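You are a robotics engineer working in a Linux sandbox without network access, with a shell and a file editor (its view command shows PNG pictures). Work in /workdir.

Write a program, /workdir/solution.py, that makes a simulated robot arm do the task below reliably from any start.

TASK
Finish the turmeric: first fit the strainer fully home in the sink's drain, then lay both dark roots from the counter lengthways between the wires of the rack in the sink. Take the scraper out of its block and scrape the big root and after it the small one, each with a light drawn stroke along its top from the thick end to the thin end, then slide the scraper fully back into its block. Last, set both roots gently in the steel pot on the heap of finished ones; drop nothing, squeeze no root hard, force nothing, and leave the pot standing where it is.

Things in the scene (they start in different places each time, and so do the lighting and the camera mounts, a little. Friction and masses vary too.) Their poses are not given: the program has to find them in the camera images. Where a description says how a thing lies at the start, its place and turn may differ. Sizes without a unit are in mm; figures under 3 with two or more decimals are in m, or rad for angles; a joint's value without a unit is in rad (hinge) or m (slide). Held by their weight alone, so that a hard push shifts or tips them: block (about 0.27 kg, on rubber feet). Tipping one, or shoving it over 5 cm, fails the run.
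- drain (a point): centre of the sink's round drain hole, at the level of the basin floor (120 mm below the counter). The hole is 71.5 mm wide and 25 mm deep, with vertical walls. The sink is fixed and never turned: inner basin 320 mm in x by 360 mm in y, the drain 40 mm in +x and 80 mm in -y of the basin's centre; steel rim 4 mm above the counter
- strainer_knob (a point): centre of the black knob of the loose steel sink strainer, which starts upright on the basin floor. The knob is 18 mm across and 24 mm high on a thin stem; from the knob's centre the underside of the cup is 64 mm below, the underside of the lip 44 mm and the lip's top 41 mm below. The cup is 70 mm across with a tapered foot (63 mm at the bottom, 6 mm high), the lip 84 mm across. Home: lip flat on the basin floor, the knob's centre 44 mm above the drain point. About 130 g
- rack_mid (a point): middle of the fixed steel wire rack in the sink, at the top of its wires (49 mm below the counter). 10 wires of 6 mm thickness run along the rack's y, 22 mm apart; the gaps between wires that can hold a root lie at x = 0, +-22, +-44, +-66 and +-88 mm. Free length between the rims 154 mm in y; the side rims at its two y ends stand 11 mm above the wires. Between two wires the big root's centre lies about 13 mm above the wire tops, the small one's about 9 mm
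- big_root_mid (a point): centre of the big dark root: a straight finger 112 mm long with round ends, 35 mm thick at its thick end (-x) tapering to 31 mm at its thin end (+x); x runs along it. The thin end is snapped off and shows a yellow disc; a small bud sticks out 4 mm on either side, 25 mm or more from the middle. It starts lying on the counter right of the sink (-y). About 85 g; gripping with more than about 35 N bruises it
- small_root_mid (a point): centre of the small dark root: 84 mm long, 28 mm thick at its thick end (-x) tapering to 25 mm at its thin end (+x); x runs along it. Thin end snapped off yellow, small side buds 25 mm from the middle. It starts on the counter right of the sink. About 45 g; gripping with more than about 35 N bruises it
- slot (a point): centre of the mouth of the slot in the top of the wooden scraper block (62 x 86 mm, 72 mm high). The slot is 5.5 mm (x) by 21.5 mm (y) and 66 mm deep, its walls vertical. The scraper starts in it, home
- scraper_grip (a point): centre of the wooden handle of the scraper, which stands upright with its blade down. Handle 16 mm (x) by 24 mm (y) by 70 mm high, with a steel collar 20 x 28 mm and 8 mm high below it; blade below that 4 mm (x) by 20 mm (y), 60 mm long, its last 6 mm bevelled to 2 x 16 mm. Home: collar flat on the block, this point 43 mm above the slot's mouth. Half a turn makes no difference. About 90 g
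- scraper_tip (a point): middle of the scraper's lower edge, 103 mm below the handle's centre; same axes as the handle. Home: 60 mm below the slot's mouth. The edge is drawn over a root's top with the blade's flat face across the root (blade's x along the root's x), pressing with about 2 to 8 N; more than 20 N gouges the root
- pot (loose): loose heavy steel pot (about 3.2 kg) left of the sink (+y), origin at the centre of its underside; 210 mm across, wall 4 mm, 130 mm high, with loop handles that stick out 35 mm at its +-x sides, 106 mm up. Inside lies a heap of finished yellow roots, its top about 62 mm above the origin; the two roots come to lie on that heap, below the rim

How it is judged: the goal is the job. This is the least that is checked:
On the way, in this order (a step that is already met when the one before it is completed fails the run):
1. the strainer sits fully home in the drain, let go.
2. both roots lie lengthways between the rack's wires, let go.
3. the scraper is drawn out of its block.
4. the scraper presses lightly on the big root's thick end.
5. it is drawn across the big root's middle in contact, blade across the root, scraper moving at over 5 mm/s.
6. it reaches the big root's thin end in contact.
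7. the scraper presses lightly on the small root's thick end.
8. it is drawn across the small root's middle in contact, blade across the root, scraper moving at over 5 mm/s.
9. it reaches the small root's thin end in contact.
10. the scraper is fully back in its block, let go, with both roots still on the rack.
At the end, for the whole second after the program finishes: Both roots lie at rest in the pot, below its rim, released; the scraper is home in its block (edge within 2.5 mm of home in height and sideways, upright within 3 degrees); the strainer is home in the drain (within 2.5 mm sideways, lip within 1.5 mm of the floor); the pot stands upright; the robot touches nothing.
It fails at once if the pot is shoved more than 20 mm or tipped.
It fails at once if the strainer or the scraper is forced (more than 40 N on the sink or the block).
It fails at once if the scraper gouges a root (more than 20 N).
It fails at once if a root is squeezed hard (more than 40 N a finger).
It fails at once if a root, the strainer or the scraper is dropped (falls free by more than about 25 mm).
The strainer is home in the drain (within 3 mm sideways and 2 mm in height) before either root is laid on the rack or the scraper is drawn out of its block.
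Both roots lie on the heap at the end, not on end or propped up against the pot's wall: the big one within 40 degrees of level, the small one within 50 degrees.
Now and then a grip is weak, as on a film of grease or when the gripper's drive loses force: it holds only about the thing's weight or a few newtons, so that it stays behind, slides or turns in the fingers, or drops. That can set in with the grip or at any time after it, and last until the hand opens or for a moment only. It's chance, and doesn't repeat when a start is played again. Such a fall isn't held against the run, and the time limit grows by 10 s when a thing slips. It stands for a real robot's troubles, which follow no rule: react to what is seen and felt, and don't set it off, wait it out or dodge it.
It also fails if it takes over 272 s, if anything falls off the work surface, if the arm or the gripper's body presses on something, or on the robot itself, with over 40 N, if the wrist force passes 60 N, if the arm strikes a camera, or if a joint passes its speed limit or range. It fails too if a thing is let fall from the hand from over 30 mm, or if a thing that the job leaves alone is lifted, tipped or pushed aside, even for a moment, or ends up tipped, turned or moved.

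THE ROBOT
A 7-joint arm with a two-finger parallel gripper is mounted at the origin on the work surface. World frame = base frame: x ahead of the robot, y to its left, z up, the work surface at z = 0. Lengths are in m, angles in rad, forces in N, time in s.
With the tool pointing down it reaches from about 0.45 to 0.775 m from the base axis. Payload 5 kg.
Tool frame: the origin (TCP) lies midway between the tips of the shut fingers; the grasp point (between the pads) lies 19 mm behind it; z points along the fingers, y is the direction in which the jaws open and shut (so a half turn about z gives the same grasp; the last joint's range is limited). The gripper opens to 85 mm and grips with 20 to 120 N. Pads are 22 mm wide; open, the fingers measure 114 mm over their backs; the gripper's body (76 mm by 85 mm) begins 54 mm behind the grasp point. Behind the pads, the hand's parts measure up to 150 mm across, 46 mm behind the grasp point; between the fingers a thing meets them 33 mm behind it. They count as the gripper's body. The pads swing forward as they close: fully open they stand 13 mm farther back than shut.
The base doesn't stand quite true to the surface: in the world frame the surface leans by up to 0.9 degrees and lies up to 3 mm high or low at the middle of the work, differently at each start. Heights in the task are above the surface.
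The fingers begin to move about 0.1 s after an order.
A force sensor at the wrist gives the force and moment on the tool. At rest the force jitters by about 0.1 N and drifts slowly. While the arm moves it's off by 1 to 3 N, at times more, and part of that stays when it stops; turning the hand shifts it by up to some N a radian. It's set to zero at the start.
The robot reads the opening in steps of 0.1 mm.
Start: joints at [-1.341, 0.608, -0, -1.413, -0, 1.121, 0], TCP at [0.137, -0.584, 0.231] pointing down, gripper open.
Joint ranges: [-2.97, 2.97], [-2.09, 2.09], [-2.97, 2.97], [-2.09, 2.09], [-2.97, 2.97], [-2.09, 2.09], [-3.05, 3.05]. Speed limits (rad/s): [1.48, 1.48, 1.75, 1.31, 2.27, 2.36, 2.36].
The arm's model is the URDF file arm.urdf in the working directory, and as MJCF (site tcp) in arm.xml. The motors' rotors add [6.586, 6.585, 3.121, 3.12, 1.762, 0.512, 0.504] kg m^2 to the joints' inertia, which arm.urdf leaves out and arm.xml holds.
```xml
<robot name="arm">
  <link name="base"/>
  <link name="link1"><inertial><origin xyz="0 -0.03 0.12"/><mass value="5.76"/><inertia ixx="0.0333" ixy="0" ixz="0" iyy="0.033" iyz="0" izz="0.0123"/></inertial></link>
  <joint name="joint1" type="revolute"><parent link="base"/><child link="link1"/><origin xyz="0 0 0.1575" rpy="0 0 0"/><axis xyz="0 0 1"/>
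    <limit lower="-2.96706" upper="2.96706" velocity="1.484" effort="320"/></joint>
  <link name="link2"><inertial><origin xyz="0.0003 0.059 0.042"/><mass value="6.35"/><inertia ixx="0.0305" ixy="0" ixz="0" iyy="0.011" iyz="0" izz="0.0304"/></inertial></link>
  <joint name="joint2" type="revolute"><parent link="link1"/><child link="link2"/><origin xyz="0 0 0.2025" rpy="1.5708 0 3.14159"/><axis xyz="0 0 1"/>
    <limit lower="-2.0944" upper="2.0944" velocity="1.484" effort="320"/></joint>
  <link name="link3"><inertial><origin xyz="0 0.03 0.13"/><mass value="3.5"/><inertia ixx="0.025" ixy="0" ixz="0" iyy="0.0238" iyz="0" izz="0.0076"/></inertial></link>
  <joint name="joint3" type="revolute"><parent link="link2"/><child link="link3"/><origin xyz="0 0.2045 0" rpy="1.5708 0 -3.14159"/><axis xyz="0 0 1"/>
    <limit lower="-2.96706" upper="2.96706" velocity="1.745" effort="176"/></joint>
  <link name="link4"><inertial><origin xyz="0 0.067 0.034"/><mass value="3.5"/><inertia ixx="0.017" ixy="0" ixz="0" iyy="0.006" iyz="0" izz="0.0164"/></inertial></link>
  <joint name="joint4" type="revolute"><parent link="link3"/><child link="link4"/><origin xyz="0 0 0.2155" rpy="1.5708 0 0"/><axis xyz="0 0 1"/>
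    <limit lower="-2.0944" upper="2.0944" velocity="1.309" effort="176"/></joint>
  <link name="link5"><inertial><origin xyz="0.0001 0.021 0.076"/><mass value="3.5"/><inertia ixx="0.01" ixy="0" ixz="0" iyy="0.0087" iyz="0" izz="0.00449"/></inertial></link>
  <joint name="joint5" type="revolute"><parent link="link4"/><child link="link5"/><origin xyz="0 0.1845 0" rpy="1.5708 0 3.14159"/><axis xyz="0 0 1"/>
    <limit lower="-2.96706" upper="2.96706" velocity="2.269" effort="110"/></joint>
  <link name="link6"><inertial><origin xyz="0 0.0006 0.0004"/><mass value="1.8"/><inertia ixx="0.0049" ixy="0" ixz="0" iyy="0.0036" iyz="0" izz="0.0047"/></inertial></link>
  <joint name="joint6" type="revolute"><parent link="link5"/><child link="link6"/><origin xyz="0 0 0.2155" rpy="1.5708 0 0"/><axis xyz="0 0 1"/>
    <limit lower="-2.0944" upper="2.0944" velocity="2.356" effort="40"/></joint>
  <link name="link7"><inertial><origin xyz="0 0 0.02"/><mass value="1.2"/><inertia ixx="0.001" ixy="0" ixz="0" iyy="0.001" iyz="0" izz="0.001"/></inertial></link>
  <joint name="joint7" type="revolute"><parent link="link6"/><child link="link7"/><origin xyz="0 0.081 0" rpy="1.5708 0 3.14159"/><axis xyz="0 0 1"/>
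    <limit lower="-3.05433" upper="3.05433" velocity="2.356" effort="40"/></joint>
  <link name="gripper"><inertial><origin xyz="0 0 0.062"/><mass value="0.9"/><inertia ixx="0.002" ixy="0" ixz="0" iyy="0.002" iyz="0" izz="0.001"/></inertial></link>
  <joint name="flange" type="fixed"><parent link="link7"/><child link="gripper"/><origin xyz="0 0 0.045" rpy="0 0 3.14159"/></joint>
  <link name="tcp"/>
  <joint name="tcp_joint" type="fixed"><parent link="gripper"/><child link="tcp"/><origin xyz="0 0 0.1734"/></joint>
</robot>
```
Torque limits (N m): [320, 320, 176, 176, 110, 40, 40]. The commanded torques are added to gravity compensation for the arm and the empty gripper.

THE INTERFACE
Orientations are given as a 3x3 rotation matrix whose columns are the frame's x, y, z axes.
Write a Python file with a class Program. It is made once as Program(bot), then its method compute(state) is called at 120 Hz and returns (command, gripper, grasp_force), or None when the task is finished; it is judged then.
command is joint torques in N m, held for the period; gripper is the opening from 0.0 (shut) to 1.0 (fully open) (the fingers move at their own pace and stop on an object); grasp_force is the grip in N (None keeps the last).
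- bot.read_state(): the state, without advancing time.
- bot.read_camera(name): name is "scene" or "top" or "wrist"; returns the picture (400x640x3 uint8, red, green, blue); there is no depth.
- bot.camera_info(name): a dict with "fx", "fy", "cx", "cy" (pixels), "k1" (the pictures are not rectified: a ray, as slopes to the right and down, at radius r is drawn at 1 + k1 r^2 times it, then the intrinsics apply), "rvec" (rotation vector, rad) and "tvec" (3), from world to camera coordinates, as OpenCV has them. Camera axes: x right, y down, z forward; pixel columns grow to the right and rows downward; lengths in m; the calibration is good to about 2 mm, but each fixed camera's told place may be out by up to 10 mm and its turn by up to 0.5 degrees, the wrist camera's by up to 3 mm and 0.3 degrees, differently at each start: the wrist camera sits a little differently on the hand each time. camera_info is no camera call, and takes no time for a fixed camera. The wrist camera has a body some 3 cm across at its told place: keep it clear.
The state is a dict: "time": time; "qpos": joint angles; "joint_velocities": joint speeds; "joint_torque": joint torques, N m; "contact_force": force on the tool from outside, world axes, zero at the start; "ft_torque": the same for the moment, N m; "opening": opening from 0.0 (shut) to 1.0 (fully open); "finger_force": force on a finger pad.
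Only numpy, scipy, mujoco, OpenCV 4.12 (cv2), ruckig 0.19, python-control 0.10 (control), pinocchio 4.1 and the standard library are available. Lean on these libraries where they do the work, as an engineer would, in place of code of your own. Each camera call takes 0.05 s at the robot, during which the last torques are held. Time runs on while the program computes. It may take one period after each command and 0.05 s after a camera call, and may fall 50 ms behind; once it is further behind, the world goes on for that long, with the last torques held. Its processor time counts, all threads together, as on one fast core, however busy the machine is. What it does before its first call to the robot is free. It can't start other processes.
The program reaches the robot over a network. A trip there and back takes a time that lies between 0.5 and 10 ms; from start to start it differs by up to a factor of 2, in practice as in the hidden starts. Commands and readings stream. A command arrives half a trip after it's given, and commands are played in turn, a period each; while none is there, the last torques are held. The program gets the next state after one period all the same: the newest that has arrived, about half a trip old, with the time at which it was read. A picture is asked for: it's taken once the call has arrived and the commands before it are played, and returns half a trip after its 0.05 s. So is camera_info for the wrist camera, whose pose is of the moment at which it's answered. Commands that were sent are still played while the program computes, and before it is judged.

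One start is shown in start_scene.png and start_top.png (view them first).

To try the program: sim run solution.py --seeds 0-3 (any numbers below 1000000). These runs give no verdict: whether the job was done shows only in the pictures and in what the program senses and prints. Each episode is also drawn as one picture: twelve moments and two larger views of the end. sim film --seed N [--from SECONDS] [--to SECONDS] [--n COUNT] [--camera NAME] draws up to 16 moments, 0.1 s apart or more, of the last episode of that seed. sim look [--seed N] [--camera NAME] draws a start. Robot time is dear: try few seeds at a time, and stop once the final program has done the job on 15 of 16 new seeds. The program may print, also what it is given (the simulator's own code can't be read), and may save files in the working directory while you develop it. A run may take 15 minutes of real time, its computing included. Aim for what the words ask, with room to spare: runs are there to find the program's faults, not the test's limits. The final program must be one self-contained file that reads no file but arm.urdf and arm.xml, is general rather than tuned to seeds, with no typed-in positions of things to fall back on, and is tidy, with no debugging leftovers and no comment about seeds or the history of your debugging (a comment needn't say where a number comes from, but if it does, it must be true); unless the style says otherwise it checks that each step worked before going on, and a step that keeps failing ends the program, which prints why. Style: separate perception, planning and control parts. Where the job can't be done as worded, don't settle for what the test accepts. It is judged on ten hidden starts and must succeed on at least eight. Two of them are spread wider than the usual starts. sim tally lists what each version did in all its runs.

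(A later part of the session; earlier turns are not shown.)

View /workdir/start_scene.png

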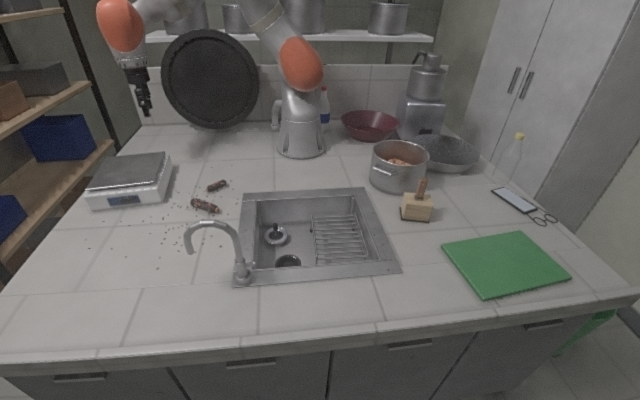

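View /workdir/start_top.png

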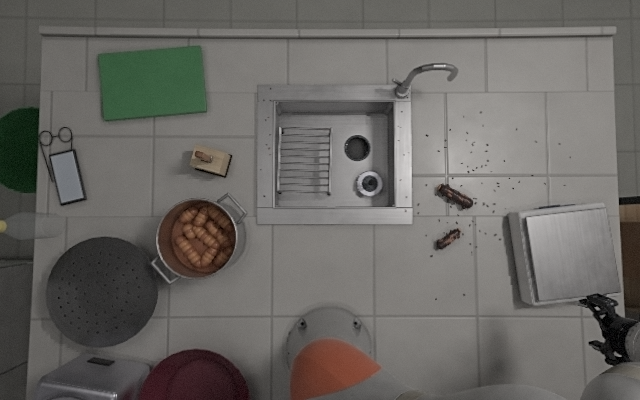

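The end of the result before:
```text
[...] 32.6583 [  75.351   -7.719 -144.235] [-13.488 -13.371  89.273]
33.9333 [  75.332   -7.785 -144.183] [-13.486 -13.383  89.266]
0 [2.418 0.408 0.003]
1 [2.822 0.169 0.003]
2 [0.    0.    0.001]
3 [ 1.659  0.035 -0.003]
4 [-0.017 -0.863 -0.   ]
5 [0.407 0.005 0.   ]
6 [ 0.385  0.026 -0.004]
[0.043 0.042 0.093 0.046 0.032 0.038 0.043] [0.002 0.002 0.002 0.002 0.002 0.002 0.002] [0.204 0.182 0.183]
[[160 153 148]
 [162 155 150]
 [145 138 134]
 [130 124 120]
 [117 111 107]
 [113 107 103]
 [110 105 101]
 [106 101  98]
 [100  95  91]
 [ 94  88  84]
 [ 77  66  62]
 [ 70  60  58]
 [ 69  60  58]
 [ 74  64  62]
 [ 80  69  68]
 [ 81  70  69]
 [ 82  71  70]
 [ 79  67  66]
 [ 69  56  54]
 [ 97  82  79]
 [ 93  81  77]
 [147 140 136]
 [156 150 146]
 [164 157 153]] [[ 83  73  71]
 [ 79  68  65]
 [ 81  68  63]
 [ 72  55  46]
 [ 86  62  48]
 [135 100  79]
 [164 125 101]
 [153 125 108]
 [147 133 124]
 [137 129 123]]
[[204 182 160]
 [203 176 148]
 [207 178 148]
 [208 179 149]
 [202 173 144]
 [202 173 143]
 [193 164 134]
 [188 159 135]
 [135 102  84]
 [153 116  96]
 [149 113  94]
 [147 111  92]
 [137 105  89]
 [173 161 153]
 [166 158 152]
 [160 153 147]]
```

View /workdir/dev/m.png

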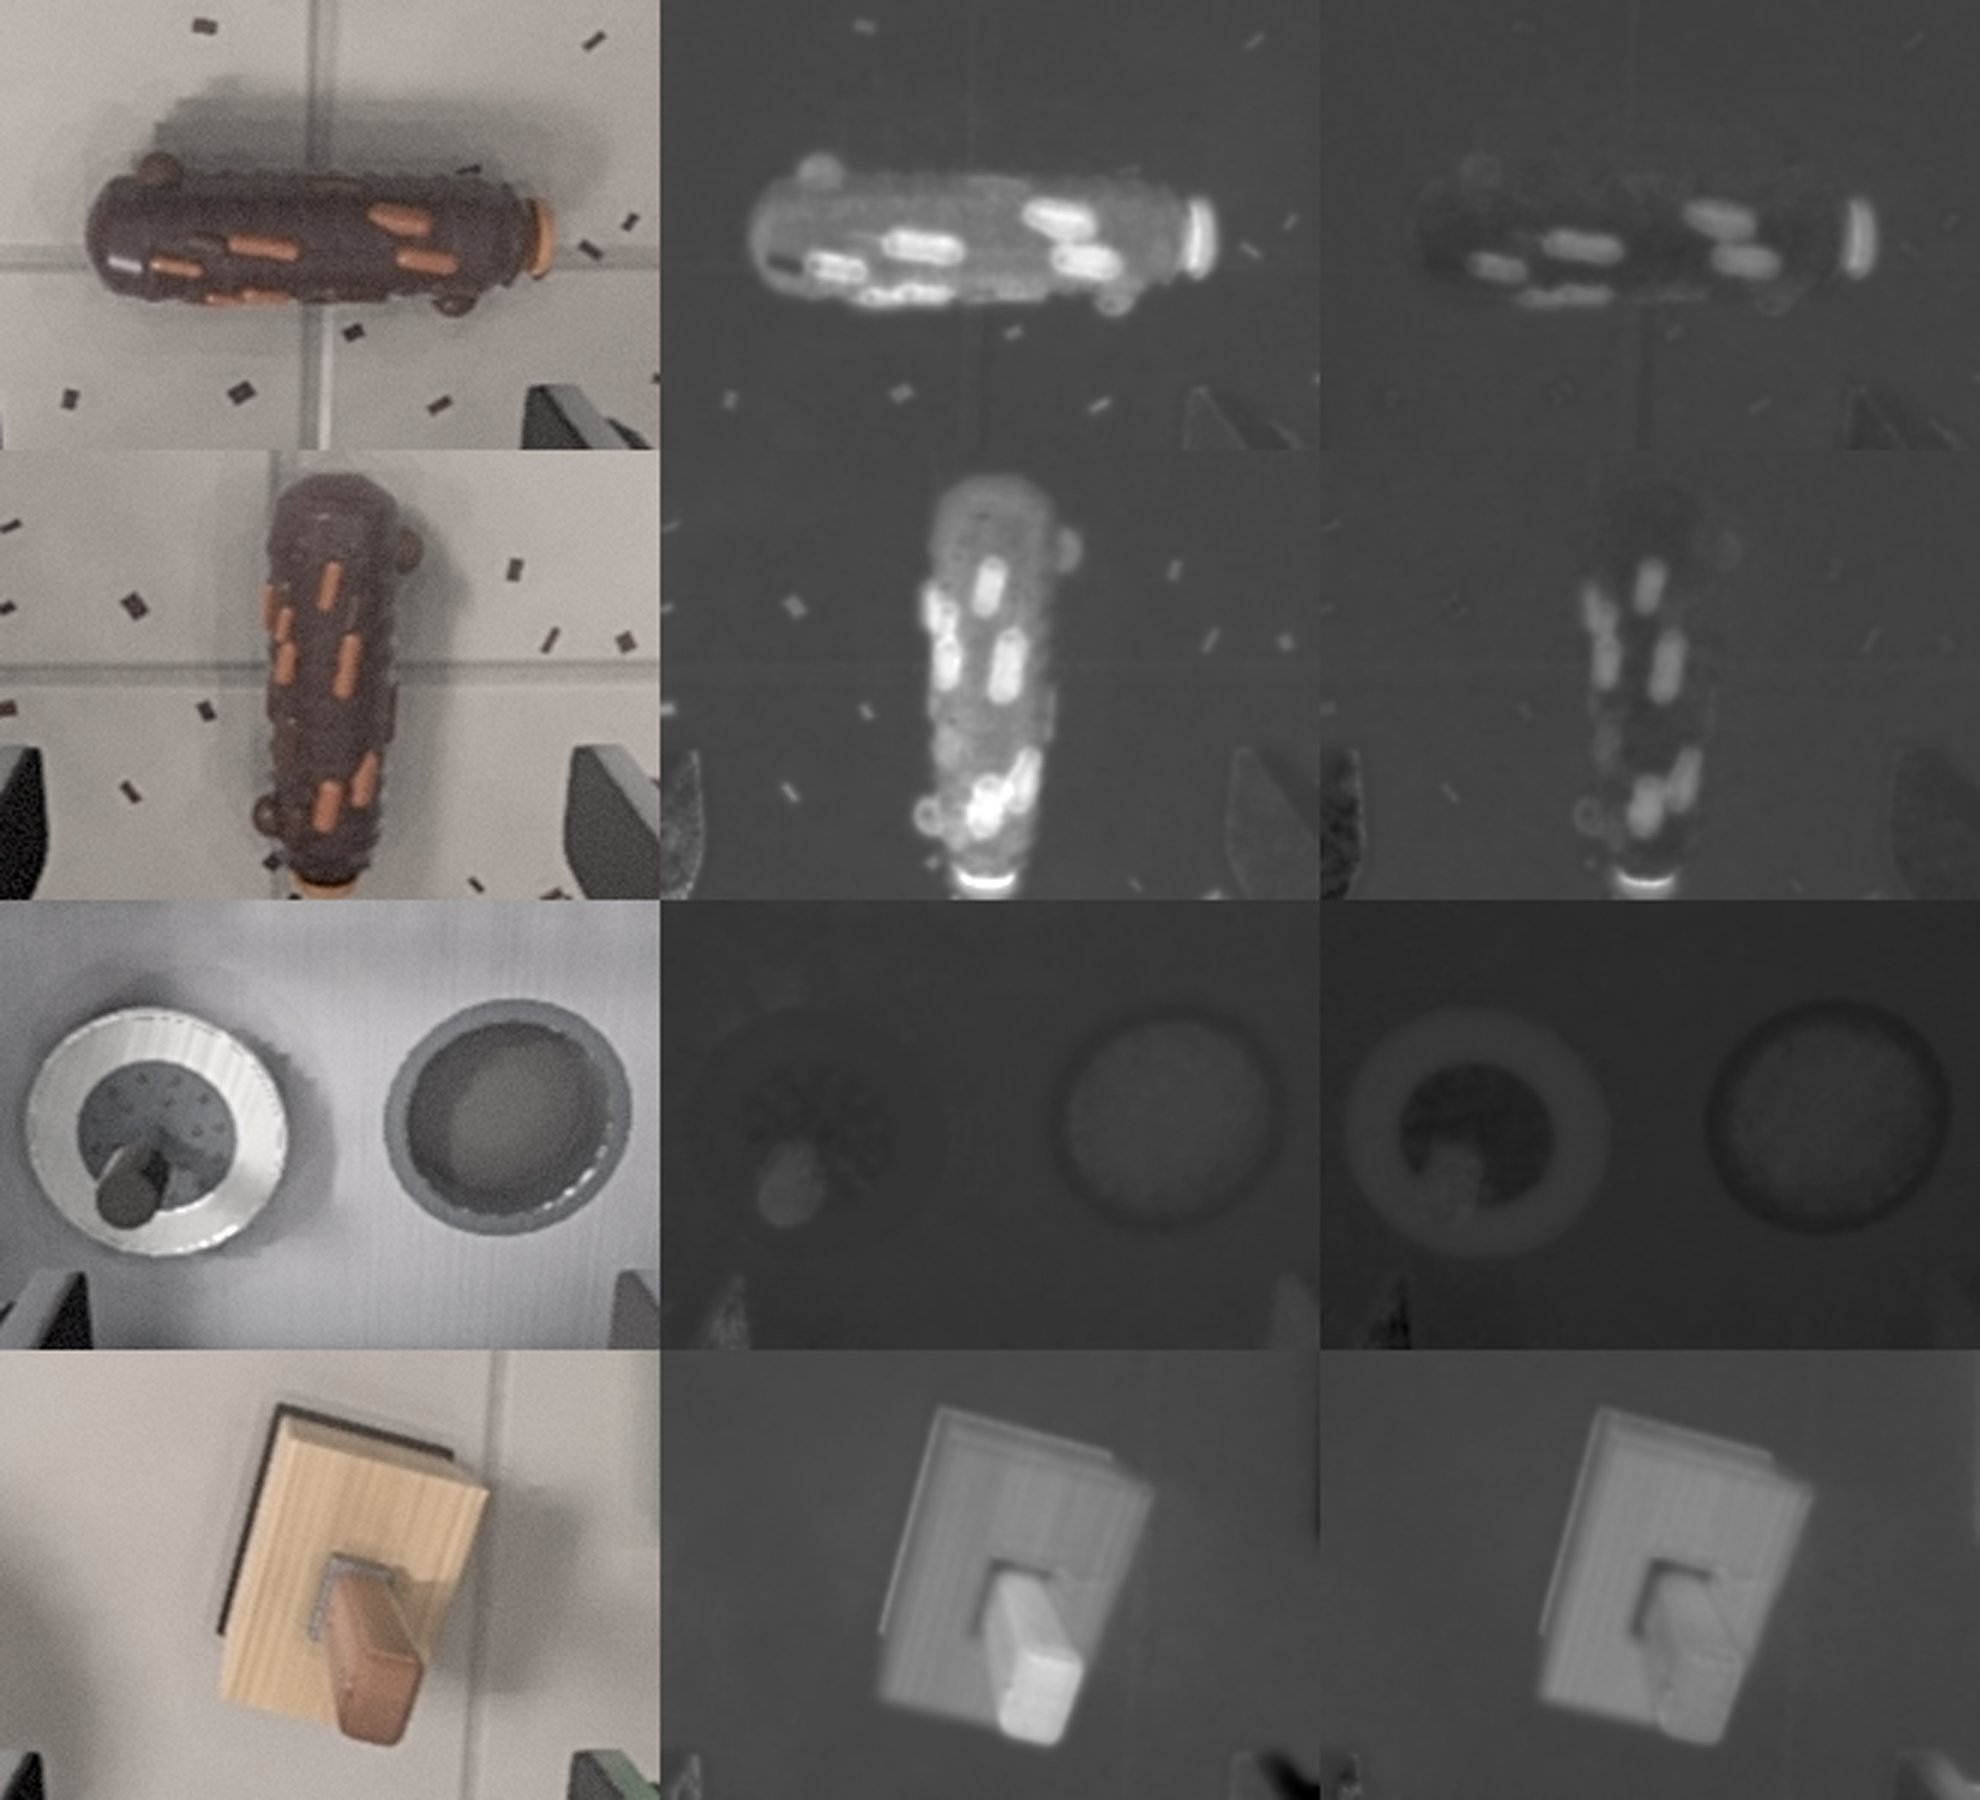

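```bash
cd /workdir; mkdir -p src; cat > src/0_head.py <<'E'
"""Finish the turmeric: seat the strainer, rack and scrape two roots, and pot them.

The file has three parts. Perception turns pictures into poses, control turns
motions into torques, and planning chooses the motions and checks each step.
Whatever takes robot time is a generator that yields once per control period.
"""
from dataclasses import dataclass, replace
from functools import cached_property
from itertools import product

import cv2
import mujoco
import numpy as np
import ruckig
from scipy.ndimage import gaussian_filter1d
from scipy.optimize import least_squares
from scipy.spatial.transform import Rotation

cv2.setNumThreads(1)

DT = 1 / 120
EX, EY, UP = np.eye(3)

# Sizes of the things, in m.
BASIN_HALF = np.array([0.160, 0.180])
BASIN_DEPTH = 0.120
SINK_RIM = 0.004
DRAIN_IN_BASIN = np.array([0.040, -0.080, -BASIN_DEPTH])
FLANGE_RADIUS = 0.045        # the dark ring round the drain hole
LIP_RADIUS = 0.042
SIEVE_RADIUS = 0.025         # the dark disc inside the strainer's lip
LIP_THICKNESS = 0.003
CUP_DEPTH = 0.020
KNOB_OVER_LIP = 0.041
KNOB_WIDTH = 0.018
KNOB_HEIGHT = 0.024
RACK_DEPTH = 0.049
WIRE_RADIUS = 0.003
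WIRE_PITCH = 0.022
WIRE_COUNT = 10
RACK_HALF_LENGTH = 0.080     # to the axes of the side rims
RACK_RIM = 0.011
BLOCK_HALF = np.array([0.031, 0.043, 0.036])
HANDLE_HALF = np.array([0.008, 0.012, 0.035])
HANDLE_OVER_SLOT = 0.043
HANDLE_TO_EDGE = 0.103
POT_INNER_RADIUS = 0.101
POT_HEIGHT = 0.130
HEAP_HEIGHT = 0.062
FULL_OPENING = 0.085


class StepFailed(Exception):
    """A step did not work; it may be tried again."""


def unit(v):
    return v / np.maximum(np.linalg.norm(v, axis=-1, keepdims=True), 1e-12)


def wrap(angle):
    return (angle + np.pi) % (2 * np.pi) - np.pi


def heading(v):
    return np.arctan2(v[1], v[0])


def direction(yaw, pitch=0.0):
    return np.array([np.cos(yaw) * np.cos(pitch), np.sin(yaw) * np.cos(pitch), np.sin(pitch)])


def turn(rotvec):
    return cv2.Rodrigues(np.asarray(rotvec, float))[0]


def pointing_down(yaw):
    """Tool axes with the fingers straight down and x, the camera's side, toward yaw."""
    return turn(yaw * UP) @ np.diag([1.0, -1.0, -1.0])


@dataclass(frozen=True)
class Pose:
    p: np.ndarray
    R: np.ndarray

    def __matmul__(self, other):
        return Pose(self.p + self.R @ other.p, self.R @ other.R)

    def inverse(self):
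        return Pose(-self.R.T @ self.p, self.R.T)

    def apply(self, points):
        return np.asarray(points) @ self.R.T + self.p

    def local(self, points):
        return (np.asarray(points) - self.p) @ self.R

    def shifted(self, offset):
        return Pose(self.p + offset, self.R)

    def at_height(self, z):
        return self.shifted((z - self.p[2]) * UP)


@dataclass(frozen=True)
class Root:
    """A root's size and, once seen, its centre and its axis from thick end to thin end."""
    name: str
    length: float
    thick_radius: float
    thin_radius: float
    centre: np.ndarray = None
    axis: np.ndarray = None

    @property
    def radius(self):
        return (self.thick_radius + self.thin_radius) / 2

    @property
    def thick_end(self):
        """Centre of the rounding at the thick end."""
        return self.centre - (self.length / 2 - self.thick_radius) * self.axis

    @property
    def thin_end(self):
        return self.centre + (self.length / 2 - self.thin_radius) * self.axis

    def at(self, centre, axis):
        return replace(self, centre=centre, axis=axis)

    def moved(self, pose):
        return self.at(pose.apply(self.centre), pose.R @ self.axis)

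    def distance(self, points):
        """Distance of points from the skin."""
        half = self.length / 2 - self.radius
        offset = points - self.centre
        along = np.clip(offset @ self.axis, -half, half)
        return np.linalg.norm(offset - along[..., None] * self.axis, axis=-1) - self.radius


BIG_ROOT = Root("big root", 0.112, 0.0175, 0.0155)
SMALL_ROOT = Root("small root", 0.084, 0.014, 0.0125)


E
cat > src/1_perc.py <<'E'
# ======================================================================================
# Perception
# ======================================================================================

def sample(image, uv):
    """Bilinear samples of an image at an array of pixel positions."""
    grid = np.float32(uv).reshape(-1, uv.shape[-2], 2)
    values = cv2.remap(image, grid, None, cv2.INTER_LINEAR, borderMode=cv2.BORDER_REPLICATE)
    return values.reshape(uv.shape[:-1])


def level_grid(centre, half_x, half_y, step, yaw=0.0):
    """Points of a level grid, indexed [x, y]."""
    x, y = np.meshgrid(np.arange(-half_x, half_x + step / 2, step),
                       np.arange(-half_y, half_y + step / 2, step), indexing="ij")
    return centre + x[..., None] * direction(yaw) + y[..., None] * direction(yaw + np.pi / 2)


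class View:
    """A picture with its camera's lens and pose; tool and opening only for the wrist."""

    def __init__(self, image, lens, camera, tool=None, opening=None):
        self.image, self.lens, self.camera = image, lens, camera
        self.tool, self.opening = tool, opening

    def project(self, points, camera=None):
        local = (camera or self.camera).local(points)
        depth = np.maximum(local[..., 2], 0.01)
        x, y = local[..., 0] / depth, local[..., 1] / depth
        lens = self.lens
        gain = 1 + lens["k1"] * np.minimum(x * x + y * y, 3.0)
        return np.stack([lens["fx"] * gain * x + lens["cx"],
                         lens["fy"] * gain * y + lens["cy"]], axis=-1)

    @cached_property
    def _colour(self):
        return cv2.GaussianBlur(np.float32(self.image), (0, 0), 0.8)

    @cached_property
    def _sum(self):
        return cv2.transform(self._colour, np.ones((1, 3))) + np.float32(15)

    @cached_property
    def shade(self):
        """Log brightness, whose edges do not depend on the light's strength."""
        return np.log(self._sum)

    def _chroma(self, first, second):
        """Difference of two colour channels, less the tint that the light gives to greys."""
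        chroma = (self._colour[..., first] - self._colour[..., second]) / self._sum
        sparse = chroma[::6, ::6]
        greys = sparse[(self._sum[::6, ::6] > 200) & (np.abs(sparse) < 0.04)]
        return chroma - (np.median(greys) if greys.size else 0)

    @cached_property
    def red(self):
        return self._chroma(0, 1) * (self._sum > 70)

    @cached_property
    def yellow(self):
        return self._chroma(1, 2) * (self._sum > 70)

    @cached_property
    def warm(self):
        """1 on roots, wood and the pot's inside, 0 on steel, tiles and shadows."""
        return np.clip((self.red - 0.006) / 0.024, 0, 1)

    @cached_property
    def clear(self):
        """1 where the picture shows the scene, 0 on the hand and on the border."""
        mask = np.zeros(self.image.shape[:2], np.uint8)
        mask[3:-3, 3:-3] = 1
        if self.tool is not None:
            for part in hand_parts(self.opening):
                corners = np.int32(np.round(self.project(self.tool.apply(part))))
                cv2.fillConvexPoly(mask, cv2.convexHull(corners), 0)
        return np.float32(cv2.erode(mask, np.ones((7, 7), np.uint8)))

    def at(self, channel, points):
        return sample(getattr(self, channel), self.project(points))


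def hand_parts(opening):
    """Corners of convex pieces that cover the gripper, in the tool frame; pads first."""
    half = opening / 2
    tip = -0.013 * (opening / FULL_OPENING) ** 2.7

    def section(depth, inner, outer, z):
        return np.array(list(product((-depth, depth), (inner, outer), (z,))))

    sections = [section(0.011, half, half + 0.008, tip),
                section(0.012, half, half + 0.015, tip - 0.036),
                section(0.019, half, half + 0.033, tip - 0.048),
                section(0.019, 0.010, 0.069, tip - 0.092)]
    finger = [np.vstack(pair) for pair in zip(sections, sections[1:])]
    body = np.vstack([section(0.030, -0.043, 0.043, -0.073), section(0.038, -0.043, 0.043, -0.125)])
    return [part * (1, side, 1) for part in finger for side in (-1, 1)] + [body]


# ---- Fitting outlines to edges ----

@dataclass
class Outline:
    """Pixels on a predicted edge, its outward normals, and what kind of edge it is."""
    view: View
    kind: str
    uv: np.ndarray
    normal: np.ndarray
    visible: np.ndarray = True


def outline(view, kind, points, outward, visible=True, camera=None):
    uv = view.project(np.stack([points, points + 1e-4 * outward]), camera)
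    return Outline(view, kind, uv[0], unit(uv[1] - uv[0]), visible)


def find_edge(line, reach):
    """Search along the normals; return the edge's pixels, which were found, which were in view."""
    steps = np.arange(-reach - 1, reach + 1.25, 0.5)
    uv = line.uv[:, None] + steps[:, None] * line.normal[:, None]
    slope = np.gradient(sample(line.view.shade, uv), 0.5, axis=1)
    if line.kind == "dark":
        score = slope
    elif line.kind == "bright":
        score = -slope
    else:
        # Colour tells which edge is meant; brightness is sharper and places it.
        fall = -np.gradient(sample(getattr(line.view, line.kind), uv), 0.5, axis=1)
        score = 5 * gaussian_filter1d(fall, 2.0, axis=1) * (np.abs(slope) + 0.03)
    rows = np.arange(len(uv))
    best = score[:, 1:-1].argmax(axis=1) + 1
    before, peak, after = (score[rows, best + i] for i in (-1, 0, 1))
    shift = steps[best] + 0.25 * (after - before) / np.maximum(2 * peak - before - after, 1e-9)
    in_view = line.visible & (sample(line.view.clear, uv).min(axis=1) > 0.5)
    found = in_view & (peak > 0.012) & (peak >= before) & (peak >= after)
    return line.uv + np.where(found, shift, 0)[:, None] * line.normal, found, in_view


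def fit_outlines(model, guess, spread, reaches, tolerance=1.5):
    """Fit model(x) -> outlines to the pictures' edges, with a prior of the given spread.

    Returns x and the share of the visible outline that lies within tolerance of an edge.
    """
    guess, spread = np.asarray(guess, float), np.asarray(spread, float)
    scaled = np.zeros(len(guess))
    for reach in reaches:
        lines = model(guess + scaled * spread)
        edge, found, in_view = map(np.concatenate, zip(*(find_edge(l, reach) for l in lines)))
        normal = np.concatenate([l.normal for l in lines])

        def residuals(s):
            uv = np.concatenate([l.uv for l in model(guess + s * spread)])
            return np.r_[((uv - edge) * normal).sum(axis=1)[found], s]

        result = least_squares(residuals, scaled, loss="cauchy", f_scale=max(0.7, reach / 4),
                               max_nfev=5, ftol=1e-3)
        scaled = result.x
    matched = np.sum(np.abs(result.fun[:-len(guess)]) < tolerance)
    return guess + scaled * spread, matched / max(in_view.sum(), 15)


RING = np.array([direction(a) for a in np.linspace(0, 2 * np.pi, 60, endpoint=False)])


def circle_outline(view, kind, pose, radius, camera=None):
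    spokes = RING @ pose.R.T
    return outline(view, kind, pose.p + radius * spokes, spokes, camera=camera)


def box_outline(view, kind, pose, half):
    """The twelve edges of a box, of which those on its silhouette count as visible."""
    eye = pose.local(view.camera.p)
    points = BOX_POINTS * half
    facing = [((eye - points) * face).sum(axis=1) > 0 for face in BOX_FACES]
    outward = unit(np.cross(BOX_TANGENTS, points - eye))
    outward *= np.sign((outward * points).sum(axis=1))[:, None]
    return outline(view, kind, pose.apply(points), outward @ pose.R.T, facing[0] != facing[1])


def _box_edges():
    rows = [(a * EX + b * EY + t * UP, UP, a * EX, b * EY)
            for a, b, t in product((-1, 1), (-1, 1), np.linspace(-0.8, 0.8, 9))]
    table = np.concatenate([np.roll(rows, i, axis=2) for i in range(3)]).swapaxes(0, 1)
    return table[0], table[1], table[2:]


BOX_POINTS, BOX_TANGENTS, BOX_FACES = _box_edges()


def leaning(x):
    """Pose from a position and the two level parts of a rotation vector."""
    return Pose(x[:3], turn([x[3], x[4], 0]))


# ---- Drain and strainer ----

def find_rings(view, centre, half, rings, step):
    """Best place in a level square for concentric edges, given as (radius, +1 if dark inside)."""
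    grid = level_grid(centre, half, half, step)
    uv = view.project(grid)
    slopes = np.gradient(sample(view.shade, uv))
    weight = sample(view.clear, uv) / (np.hypot(*slopes) + 0.02)
    size = (int(max(radius for radius, _ in rings) / step) + 3) * step
    offsets = level_grid(np.zeros(3), size, size, step)
    distance = np.linalg.norm(offsets, axis=-1)
    scores = []
    for radius, sign in rings:
        band = np.exp(-((distance - radius) / step) ** 2)
        kernel = sign * unit(offsets) * (band / band.sum())[..., None]
        scores.append(sum(cv2.filter2D(slopes[i] * weight, -1, kernel[..., i]) for i in (0, 1)))
    score = np.min(scores, axis=0)
    return grid[np.unravel_index(score.argmax(), score.shape)]


DRAIN_RINGS = [(FLANGE_RADIUS, 1), (0.036, 1)]
STRAINER_RINGS = [(LIP_RADIUS, -1), (SIEVE_RADIUS, 1)]


def spot_drain(top):
    """Rough drain point, from the top camera's picture of what the arm can reach."""
    return find_rings(top, np.array([0.55, 0.0, -BASIN_DEPTH]), 0.32, DRAIN_RINGS, 0.003)


def strainer_outlines(view, lip, camera=None):
    return [circle_outline(view, "bright", lip, LIP_RADIUS, camera),
            circle_outline(view, "dark", lip, SIEVE_RADIUS, camera)]


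def fit_strainer(views, guess):
    """Pose of the top of the strainer's lip."""
    x, quality = fit_outlines(
        lambda x: [line for view in views for line in strainer_outlines(view, leaning(x))],
        np.r_[guess, 0, 0], [0.01, 0.01, 0.01, 0.1, 0.1], (12, 6, 3, 2))
    if quality < 0.45:
        raise StepFailed("the strainer is not to be seen standing where it was expected")
    return leaning(x)


def spot_strainer(view, drain):
    middle = drain - DRAIN_IN_BASIN * (1, 1, 0) + (CUP_DEPTH + LIP_THICKNESS) * UP
    return find_rings(view, middle, 0.18, STRAINER_RINGS, 0.002)


def calibrate_on_sink(views, mount, rough_drain):
    """Fit the drain, the strainer and the wrist camera's mount to views from several sides."""
    drain = find_rings(views[0], rough_drain, 0.09, DRAIN_RINGS, 0.002)
    lip = spot_strainer(views[0], drain)

    def unpack(x):
        lean = turn([x[6], x[7], 0])
        fitted = Pose(mount.p + (x[8], x[9], 0), turn(x[10:]) @ mount.R)
        return Pose(x[:3], lean), Pose(x[3:6], lean), fitted

    def model(x):
        flange, strainer, fitted = unpack(x)
        lines = []
        for view in views:
            camera = view.tool @ fitted
            lines.append(circle_outline(view, "dark", flange, FLANGE_RADIUS, camera))
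            lines += strainer_outlines(view, strainer, camera)
        return lines

    spread = [0.01] * 6 + [0.01] * 2 + [0.003] * 2 + [0.005] * 3
    # The strainer's edges are unmistakable, so they go first; the flange has a twin in the hole.
    x, _ = fit_outlines(lambda x: [l for i, l in enumerate(model(x)) if i % 3],
                        np.r_[drain, lip, np.zeros(7)], spread, (12, 4))
    views[0].camera = views[0].tool @ unpack(x)[2]
    floor = np.r_[drain[:2], x[5] - CUP_DEPTH - LIP_THICKNESS]
    x[:3] = find_rings(views[0], floor, 0.066, DRAIN_RINGS, 0.0015)
    x, quality = fit_outlines(model, x, spread, (4, 2))
    if quality < 0.6:
        raise StepFailed("the drain and the strainer were not recognised")
    return unpack(x)


# ---- Rack ----

def locate_rack(views, basin):
    """Pose of the rack's middle at the wire tops: a comb of wires between two rims."""
    step = 0.001

    def best_comb(centre, yaw, across, half, offsets):
        grid = level_grid(centre, *half, step, yaw)
        total = count = 0
        for view in views:
            uv = view.project(grid)
            clear = sample(view.clear, uv)
            slope = np.abs(np.gradient(sample(view.shade, uv), axis=across))
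            total += (np.minimum(slope, 0.08) * clear).sum(axis=1 - across)
            count += clear.sum(axis=1 - across)
        profile = total / np.maximum(count, 10)
        profile = gaussian_filter1d(profile, 2.5) - gaussian_filter1d(profile, 9)
        places = np.arange(len(profile)) * step - half[across]
        teeth = np.array([np.interp(places + o, places, profile, -1, -1) for o in offsets])
        score = teeth.mean(axis=0) + teeth.min(axis=0)
        shift = places[score.argmax()] * direction(yaw + across * np.pi / 2)
        return score.max(), yaw, centre + shift

    wires = (np.arange(WIRE_COUNT) - (WIRE_COUNT - 1) / 2) * WIRE_PITCH
    # The rack can only stand in the half of the basin that the drain leaves free.
    middle = basin + (0, BASIN_HALF[1] / 2, -RACK_DEPTH - WIRE_RADIUS)
    _, yaw, middle = max((best_comb(middle, yaw, 0, (0.16, 0.045), wires)
                          for yaw in np.linspace(-0.12, 0.12, 13)), key=lambda comb: comb[0])
    _, _, middle = best_comb(middle + RACK_RIM * UP, yaw, 1, (0.09, 0.115),
                             (-RACK_HALF_LENGTH, RACK_HALF_LENGTH))
    score, _, middle = best_comb(middle - RACK_RIM * UP, yaw, 0, (0.16, 0.06), wires)
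    if score < 0.01:
        raise StepFailed("the rack was not recognised")
    return Pose(middle + WIRE_RADIUS * UP, turn(yaw * UP))


# ---- Coloured things, roughly ----

@dataclass
class Blob:
    centre: np.ndarray
    axis: np.ndarray
    length: float
    width: float
    yellow: float


def warm_blobs(view, centre, half_x, half_y, step=0.002):
    """Warm-coloured patches wider than a crumb, as they would lie in a level plane."""
    grid = level_grid(centre, half_x, half_y, step)
    uv = view.project(grid)
    mask = np.uint8(sample(view.warm * view.clear, uv) > 0.45)
    crumb = cv2.getStructuringElement(cv2.MORPH_ELLIPSE, (int(0.012 / step) | 1,) * 2)
    mask = cv2.morphologyEx(mask, cv2.MORPH_CLOSE, np.ones((3, 3), np.uint8))
    count, labels = cv2.connectedComponents(cv2.morphologyEx(mask, cv2.MORPH_OPEN, crumb))
    yellow = sample(view.yellow, uv)
    blobs = []
    for label in range(1, count):
        inside = labels == label
        points = grid[inside]
        variances, axes = np.linalg.eigh(np.cov(points.T))
        blobs.append(Blob(points.mean(axis=0), axes[:, 2], 3.7 * np.sqrt(variances[2]),
                          3.6 * np.sqrt(variances[1]), np.median(yellow[inside])))
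    return blobs


def size_mismatch(blob, root):
    return abs(blob.length - root.length) + abs(blob.width - 2 * root.radius)


def spot_roots(top, basin):
    """Rough places of both roots on the counter right of the sink."""
    middle = np.array([0.45, basin[1] - BASIN_HALF[1] - 0.22, basin[2] + BIG_ROOT.radius])
    blobs = warm_blobs(top, middle, 0.36, 0.22)
    pairs = [(size_mismatch(a, BIG_ROOT) + size_mismatch(b, SMALL_ROOT), a, b)
             for a, b in product(blobs, blobs) if a.length > b.length]
    mismatch, big, small = min(pairs, key=lambda pair: pair[0], default=(np.inf, None, None))
    if mismatch > 0.08:
        raise StepFailed("the two roots are not to be seen on the counter")
    return BIG_ROOT.at(big.centre, big.axis), SMALL_ROOT.at(small.centre, small.axis)


def spot_pot(top, basin):
    """Rough centre of the pot's rim: the warm disc of its size left of the sink."""
    step = 0.004
    grid = level_grid(np.array([0.42, basin[1] + 0.42, basin[2] + POT_HEIGHT]), 0.42, 0.34, step)
    stained = top.at("warm", grid) * np.float32(top.at("yellow", grid) > 0.015)
    distance = np.linalg.norm(level_grid(np.zeros(3), 0.12, 0.12, step), axis=-1)
    disc = distance < POT_INNER_RADIUS
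    kernel = (1.0 * disc - (~disc & (distance < 0.12))) / disc.sum()
    score = cv2.filter2D(stained, -1, kernel, borderType=cv2.BORDER_CONSTANT)
    if score.max() < 0.5:
        raise StepFailed("the pot is not to be seen")
    return grid[np.unravel_index(score.argmax(), score.shape)]


def spot_block(top, basin, pot):
    """Rough pose of the slot: the patch of pale wood left of the sink, outside the pot."""
    step = 0.002
    grid = level_grid(np.array([0.45, basin[1] + 0.42, basin[2] + 0.05]), 0.36, 0.24, step)
    rays = grid - top.camera.p
    at_rim = top.camera.p + rays * (pot[2] - top.camera.p[2]) / rays[..., 2:]
    wood = (top.at("red", grid) > 0.015) & (top.at("yellow", grid) > 0.025)
    wood &= np.linalg.norm(at_rim - pot, axis=-1) > POT_INNER_RADIUS + 0.012
    share = cv2.GaussianBlur(np.float32(wood), (0, 0), 0.02 / step)
    if share.max() < 0.4:
        raise StepFailed("the scraper's block is not to be seen")
    return grid[np.unravel_index(share.argmax(), share.shape)] + (2 * BLOCK_HALF[2] - 0.05) * UP


# ---- Roots ----

def root_outline(view, root):
    """Silhouette of a tapered rod with round ends."""
    arc = np.linspace(-np.pi / 2, np.pi / 2, 13)[:, None]
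    points, outward = [], []
    for end, radius, sign in ((root.thick_end, root.thick_radius, -1),
                              (root.thin_end, root.thin_radius, 1)):
        sight = end - view.camera.p
        sine = min(radius / np.linalg.norm(sight), 0.9)
        sight = unit(sight)
        ahead = unit(root.axis - (root.axis @ sight) * sight)
        rim = sign * np.cos(arc) * ahead + np.sin(arc) * np.cross(sight, ahead)
        outward.append(np.sqrt(1 - sine ** 2) * rim - sine * sight)
        points.append(end + radius * outward[-1])
    along = np.linspace(0.05, 0.95, 18)[:, None]
    for side in (0, -1):
        points.append((1 - along) * points[0][side] + along * points[1][side])
        outward.append((1 - along) * outward[0][side] + along * outward[1][side])
    return outline(view, "warm", np.vstack(points), np.vstack(outward))


def spot_root(view, root, reach, others=()):
    """The patch within reach of the root's last place that is most like it in size."""
    blobs = [blob for blob in warm_blobs(view, root.centre, reach, reach)
             if all(other.distance(blob.centre) > 0 for other in others)]
    blob = min(blobs, default=None, key=lambda b: size_mismatch(b, root)
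               + 0.02 * np.linalg.norm(b.centre - root.centre) / reach)
    if blob is None or size_mismatch(blob, root) > 0.6 * root.length:
        raise StepFailed(f"the {root.name} is not to be seen")
    return root.at(blob.centre, blob.axis)


def fit_root(views, root):
    """Pose of a root from views above it; the yellow disc tells the thin end."""
    def fit(start, reaches):
        def posed(x):
            return root.at(x[:3], direction(x[3], x[4]))

        x, quality = fit_outlines(
            lambda x: [root_outline(view, posed(x)) for view in views],
            np.r_[start.centre, heading(start.axis), np.arcsin(start.axis[2])],
            [0.02, 0.02, 0.02, 0.3, 0.3], reaches, tolerance=2.5)
        return posed(x), quality

    def disc_colour(sign):
        side = unit(np.cross(UP, root.axis))
        points = np.array([[root.centre + sign * (root.length / 2 + a) * root.axis + b * side
                            for b in np.linspace(-0.006, 0.006, 7)]
                           for a in np.linspace(-0.004, 0.004, 9)])
        return np.mean([view.at("yellow", points).mean(axis=1).max() for view in views])

    root, _ = fit(root, (16, 8, 4))
    if disc_colour(-1) > disc_colour(1):
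        root = root.at(root.centre, -root.axis)
    root, quality = fit(root, (4, 3))
    if quality < 0.55:
        raise StepFailed(f"the {root.name} was not recognised")
    return root


# ---- Pot, block and scraper ----

def fit_pot(view, rough):
    """Centre of the pot's rim."""
    x, quality = fit_outlines(
        lambda x: [circle_outline(view, "warm", Pose(x, np.eye(3)), POT_INNER_RADIUS)],
        rough, [0.03, 0.03, 0.002], (35, 12, 5), tolerance=3)
    if quality < 0.5:
        raise StepFailed("the pot's rim was not recognised")
    return x


def fit_block(views, rough, yaw=None):
    """Pose of the slot's mouth, from the silhouette of the block."""
    if yaw is None:
        blobs = [b for b in warm_blobs(views[0], rough, 0.09, 0.09) if b.width > 0.04]
        if not blobs:
            raise StepFailed("the scraper's block is not to be seen")
        blob = min(blobs, key=lambda b: np.linalg.norm(b.centre - rough))
        rough, yaw = blob.centre, heading(blob.axis) + np.pi / 2

    def model(x):
        block = Pose(x[:3] - BLOCK_HALF[2] * UP, turn(x[3] * UP))
        lines = [box_outline(view, "warm", block, BLOCK_HALF) for view in views]
        for line in lines:
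            line.visible &= BOX_POINTS[:, 2] > -0.7   # the rubber foot is wider than the wood
        return lines

    x, quality = fit_outlines(model, np.r_[rough, yaw], [0.02, 0.02, 0.01, 0.3], (14, 7, 3, 2))
    if quality < 0.5:
        raise StepFailed("the scraper's block was not recognised")
    return Pose(x[:3], turn(x[3] * UP))


E
cat > dev/t1.py <<'E'
import pickle,time
exec(open('src/0_head.py').read()+open('src/1_perc.py').read())
np.set_printoptions(precision=4,suppress=True)
log,sh=pickle.load(open('dev/data/survey.pkl','rb'))
m=mujoco.MjModel.from_xml_path('arm.xml');d=mujoco.MjData(m)
V=[]
for n,im,i,q,st in sh:
    d.qpos[:]=q;mujoco.mj_forward(m,d);T=Pose(d.site_xpos[0].copy(),d.site_xmat[0].reshape(3,3).copy())
    c=Pose(i['tvec'],turn(i['rvec'])).inverse()
    if len(V)==4:
        d.qpos[:]=st['qpos'];mujoco.mj_forward(m,d);mount=Pose(d.site_xpos[0].copy(),d.site_xmat[0].reshape(3,3).copy()).inverse()@c
    V.append(View(im,i,c,T if n=='wrist' else None,st['opening']*.085))
for v in V[2:]:v.camera=v.tool@mount
_f=fit_outlines;D={id(v):cv2.resize(v.image[...,::-1]*(1)+np.uint8((1-v.clear)[...,None]*[30,0,0]),None,fx=1,fy=1) for v in V}
def fit_outlines(model,*a,**k):
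    t=time.time();x,q=_f(model,*a,**k);print('  fit q',round(q,2),'t',round(time.time()-t,3))
    r=[]
    for l in model(x):
        e,f,iv=find_edge(l,2);rr=((e-l.uv)*l.normal).sum(1)[f];r.append((np.median(rr),rr.std()) if f.any() else (0,0))
        for p in l.uv[iv]:cv2.circle(D[id(l.view)],tuple(np.int32(p+.5)),1,(0,255,0),-1)
    print('   ',np.round(r,2).T.tolist())
    return x,q
dr=spot_drain(V[0]);print(dr)
fl,lip,m2=calibrate_on_sink([V[i] for i in (6,8,9,10)],mount,dr);print(fl,lip.p,m2.p-mount.p,cv2.Rodrigues(m2.R@mount.R.T)[0].T*57.3)
for v in V[2:]:v.camera=v.tool@m2
basin=fl.p-DRAIN_IN_BASIN
for ii in [(6,),(7,),(11,),(6,7,11)]:
    t=time.time();r=locate_rack([V[i] for i in ii],basin);print(r.p,heading(r.R[:,0]),time.time()-t)
b,s=spot_roots(V[0],basin);print(b,s)
for ii in [(4,5),(3,4)]:print(fit_root([V[i] for i in ii],spot_root(V[4],b,.1)))
print(fit_root([V[3],V[5]],spot_root(V[3],s,.1)))
pot=spot_pot(V[0],basin);print(pot,fit_pot(V[16],pot));bl=spot_block(V[0],basin,pot);print(bl)
for ii in [(13,14),(13,15),(14,15)]:r=fit_block([V[i] for i in ii],bl);print(r.p,heading(r.R[:,0]))
ims=[D[id(V[i])] for i in (3,4,5,8,10,14,16,17,18)]
cv2.imwrite('dev/m.png',np.vstack([np.hstack(ims[i:i+3]) for i in (0,3,6)]))
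E
OPENBLAS_NUM_THREADS=1 python3 dev/t1.py
```

View /workdir/dev/m.png

```text
[ 0.605 -0.074 -0.12 ]
  fit q 0.93 t 0.083
    [[0.05, -0.02, -0.11, 0.24, -0.13, 0.41, -0.46, 0.64], [0.3, 0.34, 0.32, 0.44, 0.33, 0.65, 0.33, 0.32]]
  fit q 0.94 t 0.07
    [[-0.48, 0.17, 0.22, -0.18, 0.23, 0.54, -0.45, 0.04, 0.46, -0.21, -0.11, 0.74], [0.44, 0.57, 0.36, 0.51, 0.52, 0.4, 0.32, 0.42, 0.38, 0.5, 0.57, 0.56]]
Pose(p=array([ 0.6132, -0.0904, -0.1279]), R=array([[ 0.9971, -0.0002,  0.0756],
       [-0.0002,  1.    ,  0.004 ],
       [-0.0756, -0.004 ,  0.9971]])) [ 0.4924 -0.0866 -0.0998] [-0.      0.0014  0.    ] [[-0.1415  0.4901  0.2015]]
[ 0.5682  0.0817 -0.0569] -0.01999999999999999 0.026599884033203125
[ 0.5673  0.0847 -0.0569] -0.01999999999999999 0.03219747543334961
[ 0.5672  0.0807 -0.0569] -0.01999999999999999 0.02885603904724121
[ 0.5682  0.0817 -0.0569] -0.01999999999999999 0.04765510559082031
Root(name='big root', length=0.112, thick_radius=0.0175, thin_radius=0.0155, centre=array([ 0.5226, -0.345 ,  0.0086]), axis=array([-0.0078, -1.    ,  0.    ])) Root(name='small root', length=0.084, thick_radius=0.014, thin_radius=0.0125, centre=array([ 0.3303, -0.3716,  0.0086]), axis=array([-0.5329,  0.8462, -0.    ]))
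  fit q 0.71 t 0.043
    [[-0.43, -0.14], [1.05, 1.08]]
  fit q 0.69 t 0.015
    [[-0.37, 0.03], [1.03, 1.11]]
Root(name='big root', length=0.112, thick_radius=0.0175, thin_radius=0.0155, centre=array([ 0.5289, -0.3562,  0.0158]), axis=array([-0.0517, -0.997 , -0.0576]))
  fit q 0.69 t 0.041
    [[-0.63, -0.3], [1.1, 1.3]]
  fit q 0.69 t 0.022
    [[-0.46, -0.26], [0.99, 1.26]]
Root(name='big root', length=0.112, thick_radius=0.0175, thin_radius=0.0155, centre=array([ 0.53  , -0.3577,  0.0204]), axis=array([-0.0351, -0.9987,  0.0377]))
  fit q 0.75 t 0.03
    [[-0.49, 0.43], [0.96, 0.97]]
  fit q 0.75 t 0.019
    [[-0.48, 0.38], [1.31, 1.39]]
Root(name='small root', length=0.084, thick_radius=0.014, thin_radius=0.0125, centre=array([ 0.3361, -0.3839,  0.0155]), axis=array([ 0.5143, -0.8523, -0.0954]))
  fit q 0.97 t 0.018
    [[-0.19], [0.6]]
[0.268  0.3416 0.1221] [0.277  0.3293 0.1366]
[0.56   0.3716 0.0641]
  fit q 0.82 t 0.036
    [[0.61, 0.42], [0.74, 0.76]]
[0.569  0.362  0.0704] -0.2742819555866082
  fit q 0.8 t 0.033
    [[0.31, 0.96], [0.85, 0.75]]
[0.5689 0.362  0.0707] -0.2548731656574669
  fit q 0.79 t 0.024
    [[0.22, 0.68], [0.74, 0.71]]
[0.568  0.3622 0.0715] -0.26660950901251684
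```

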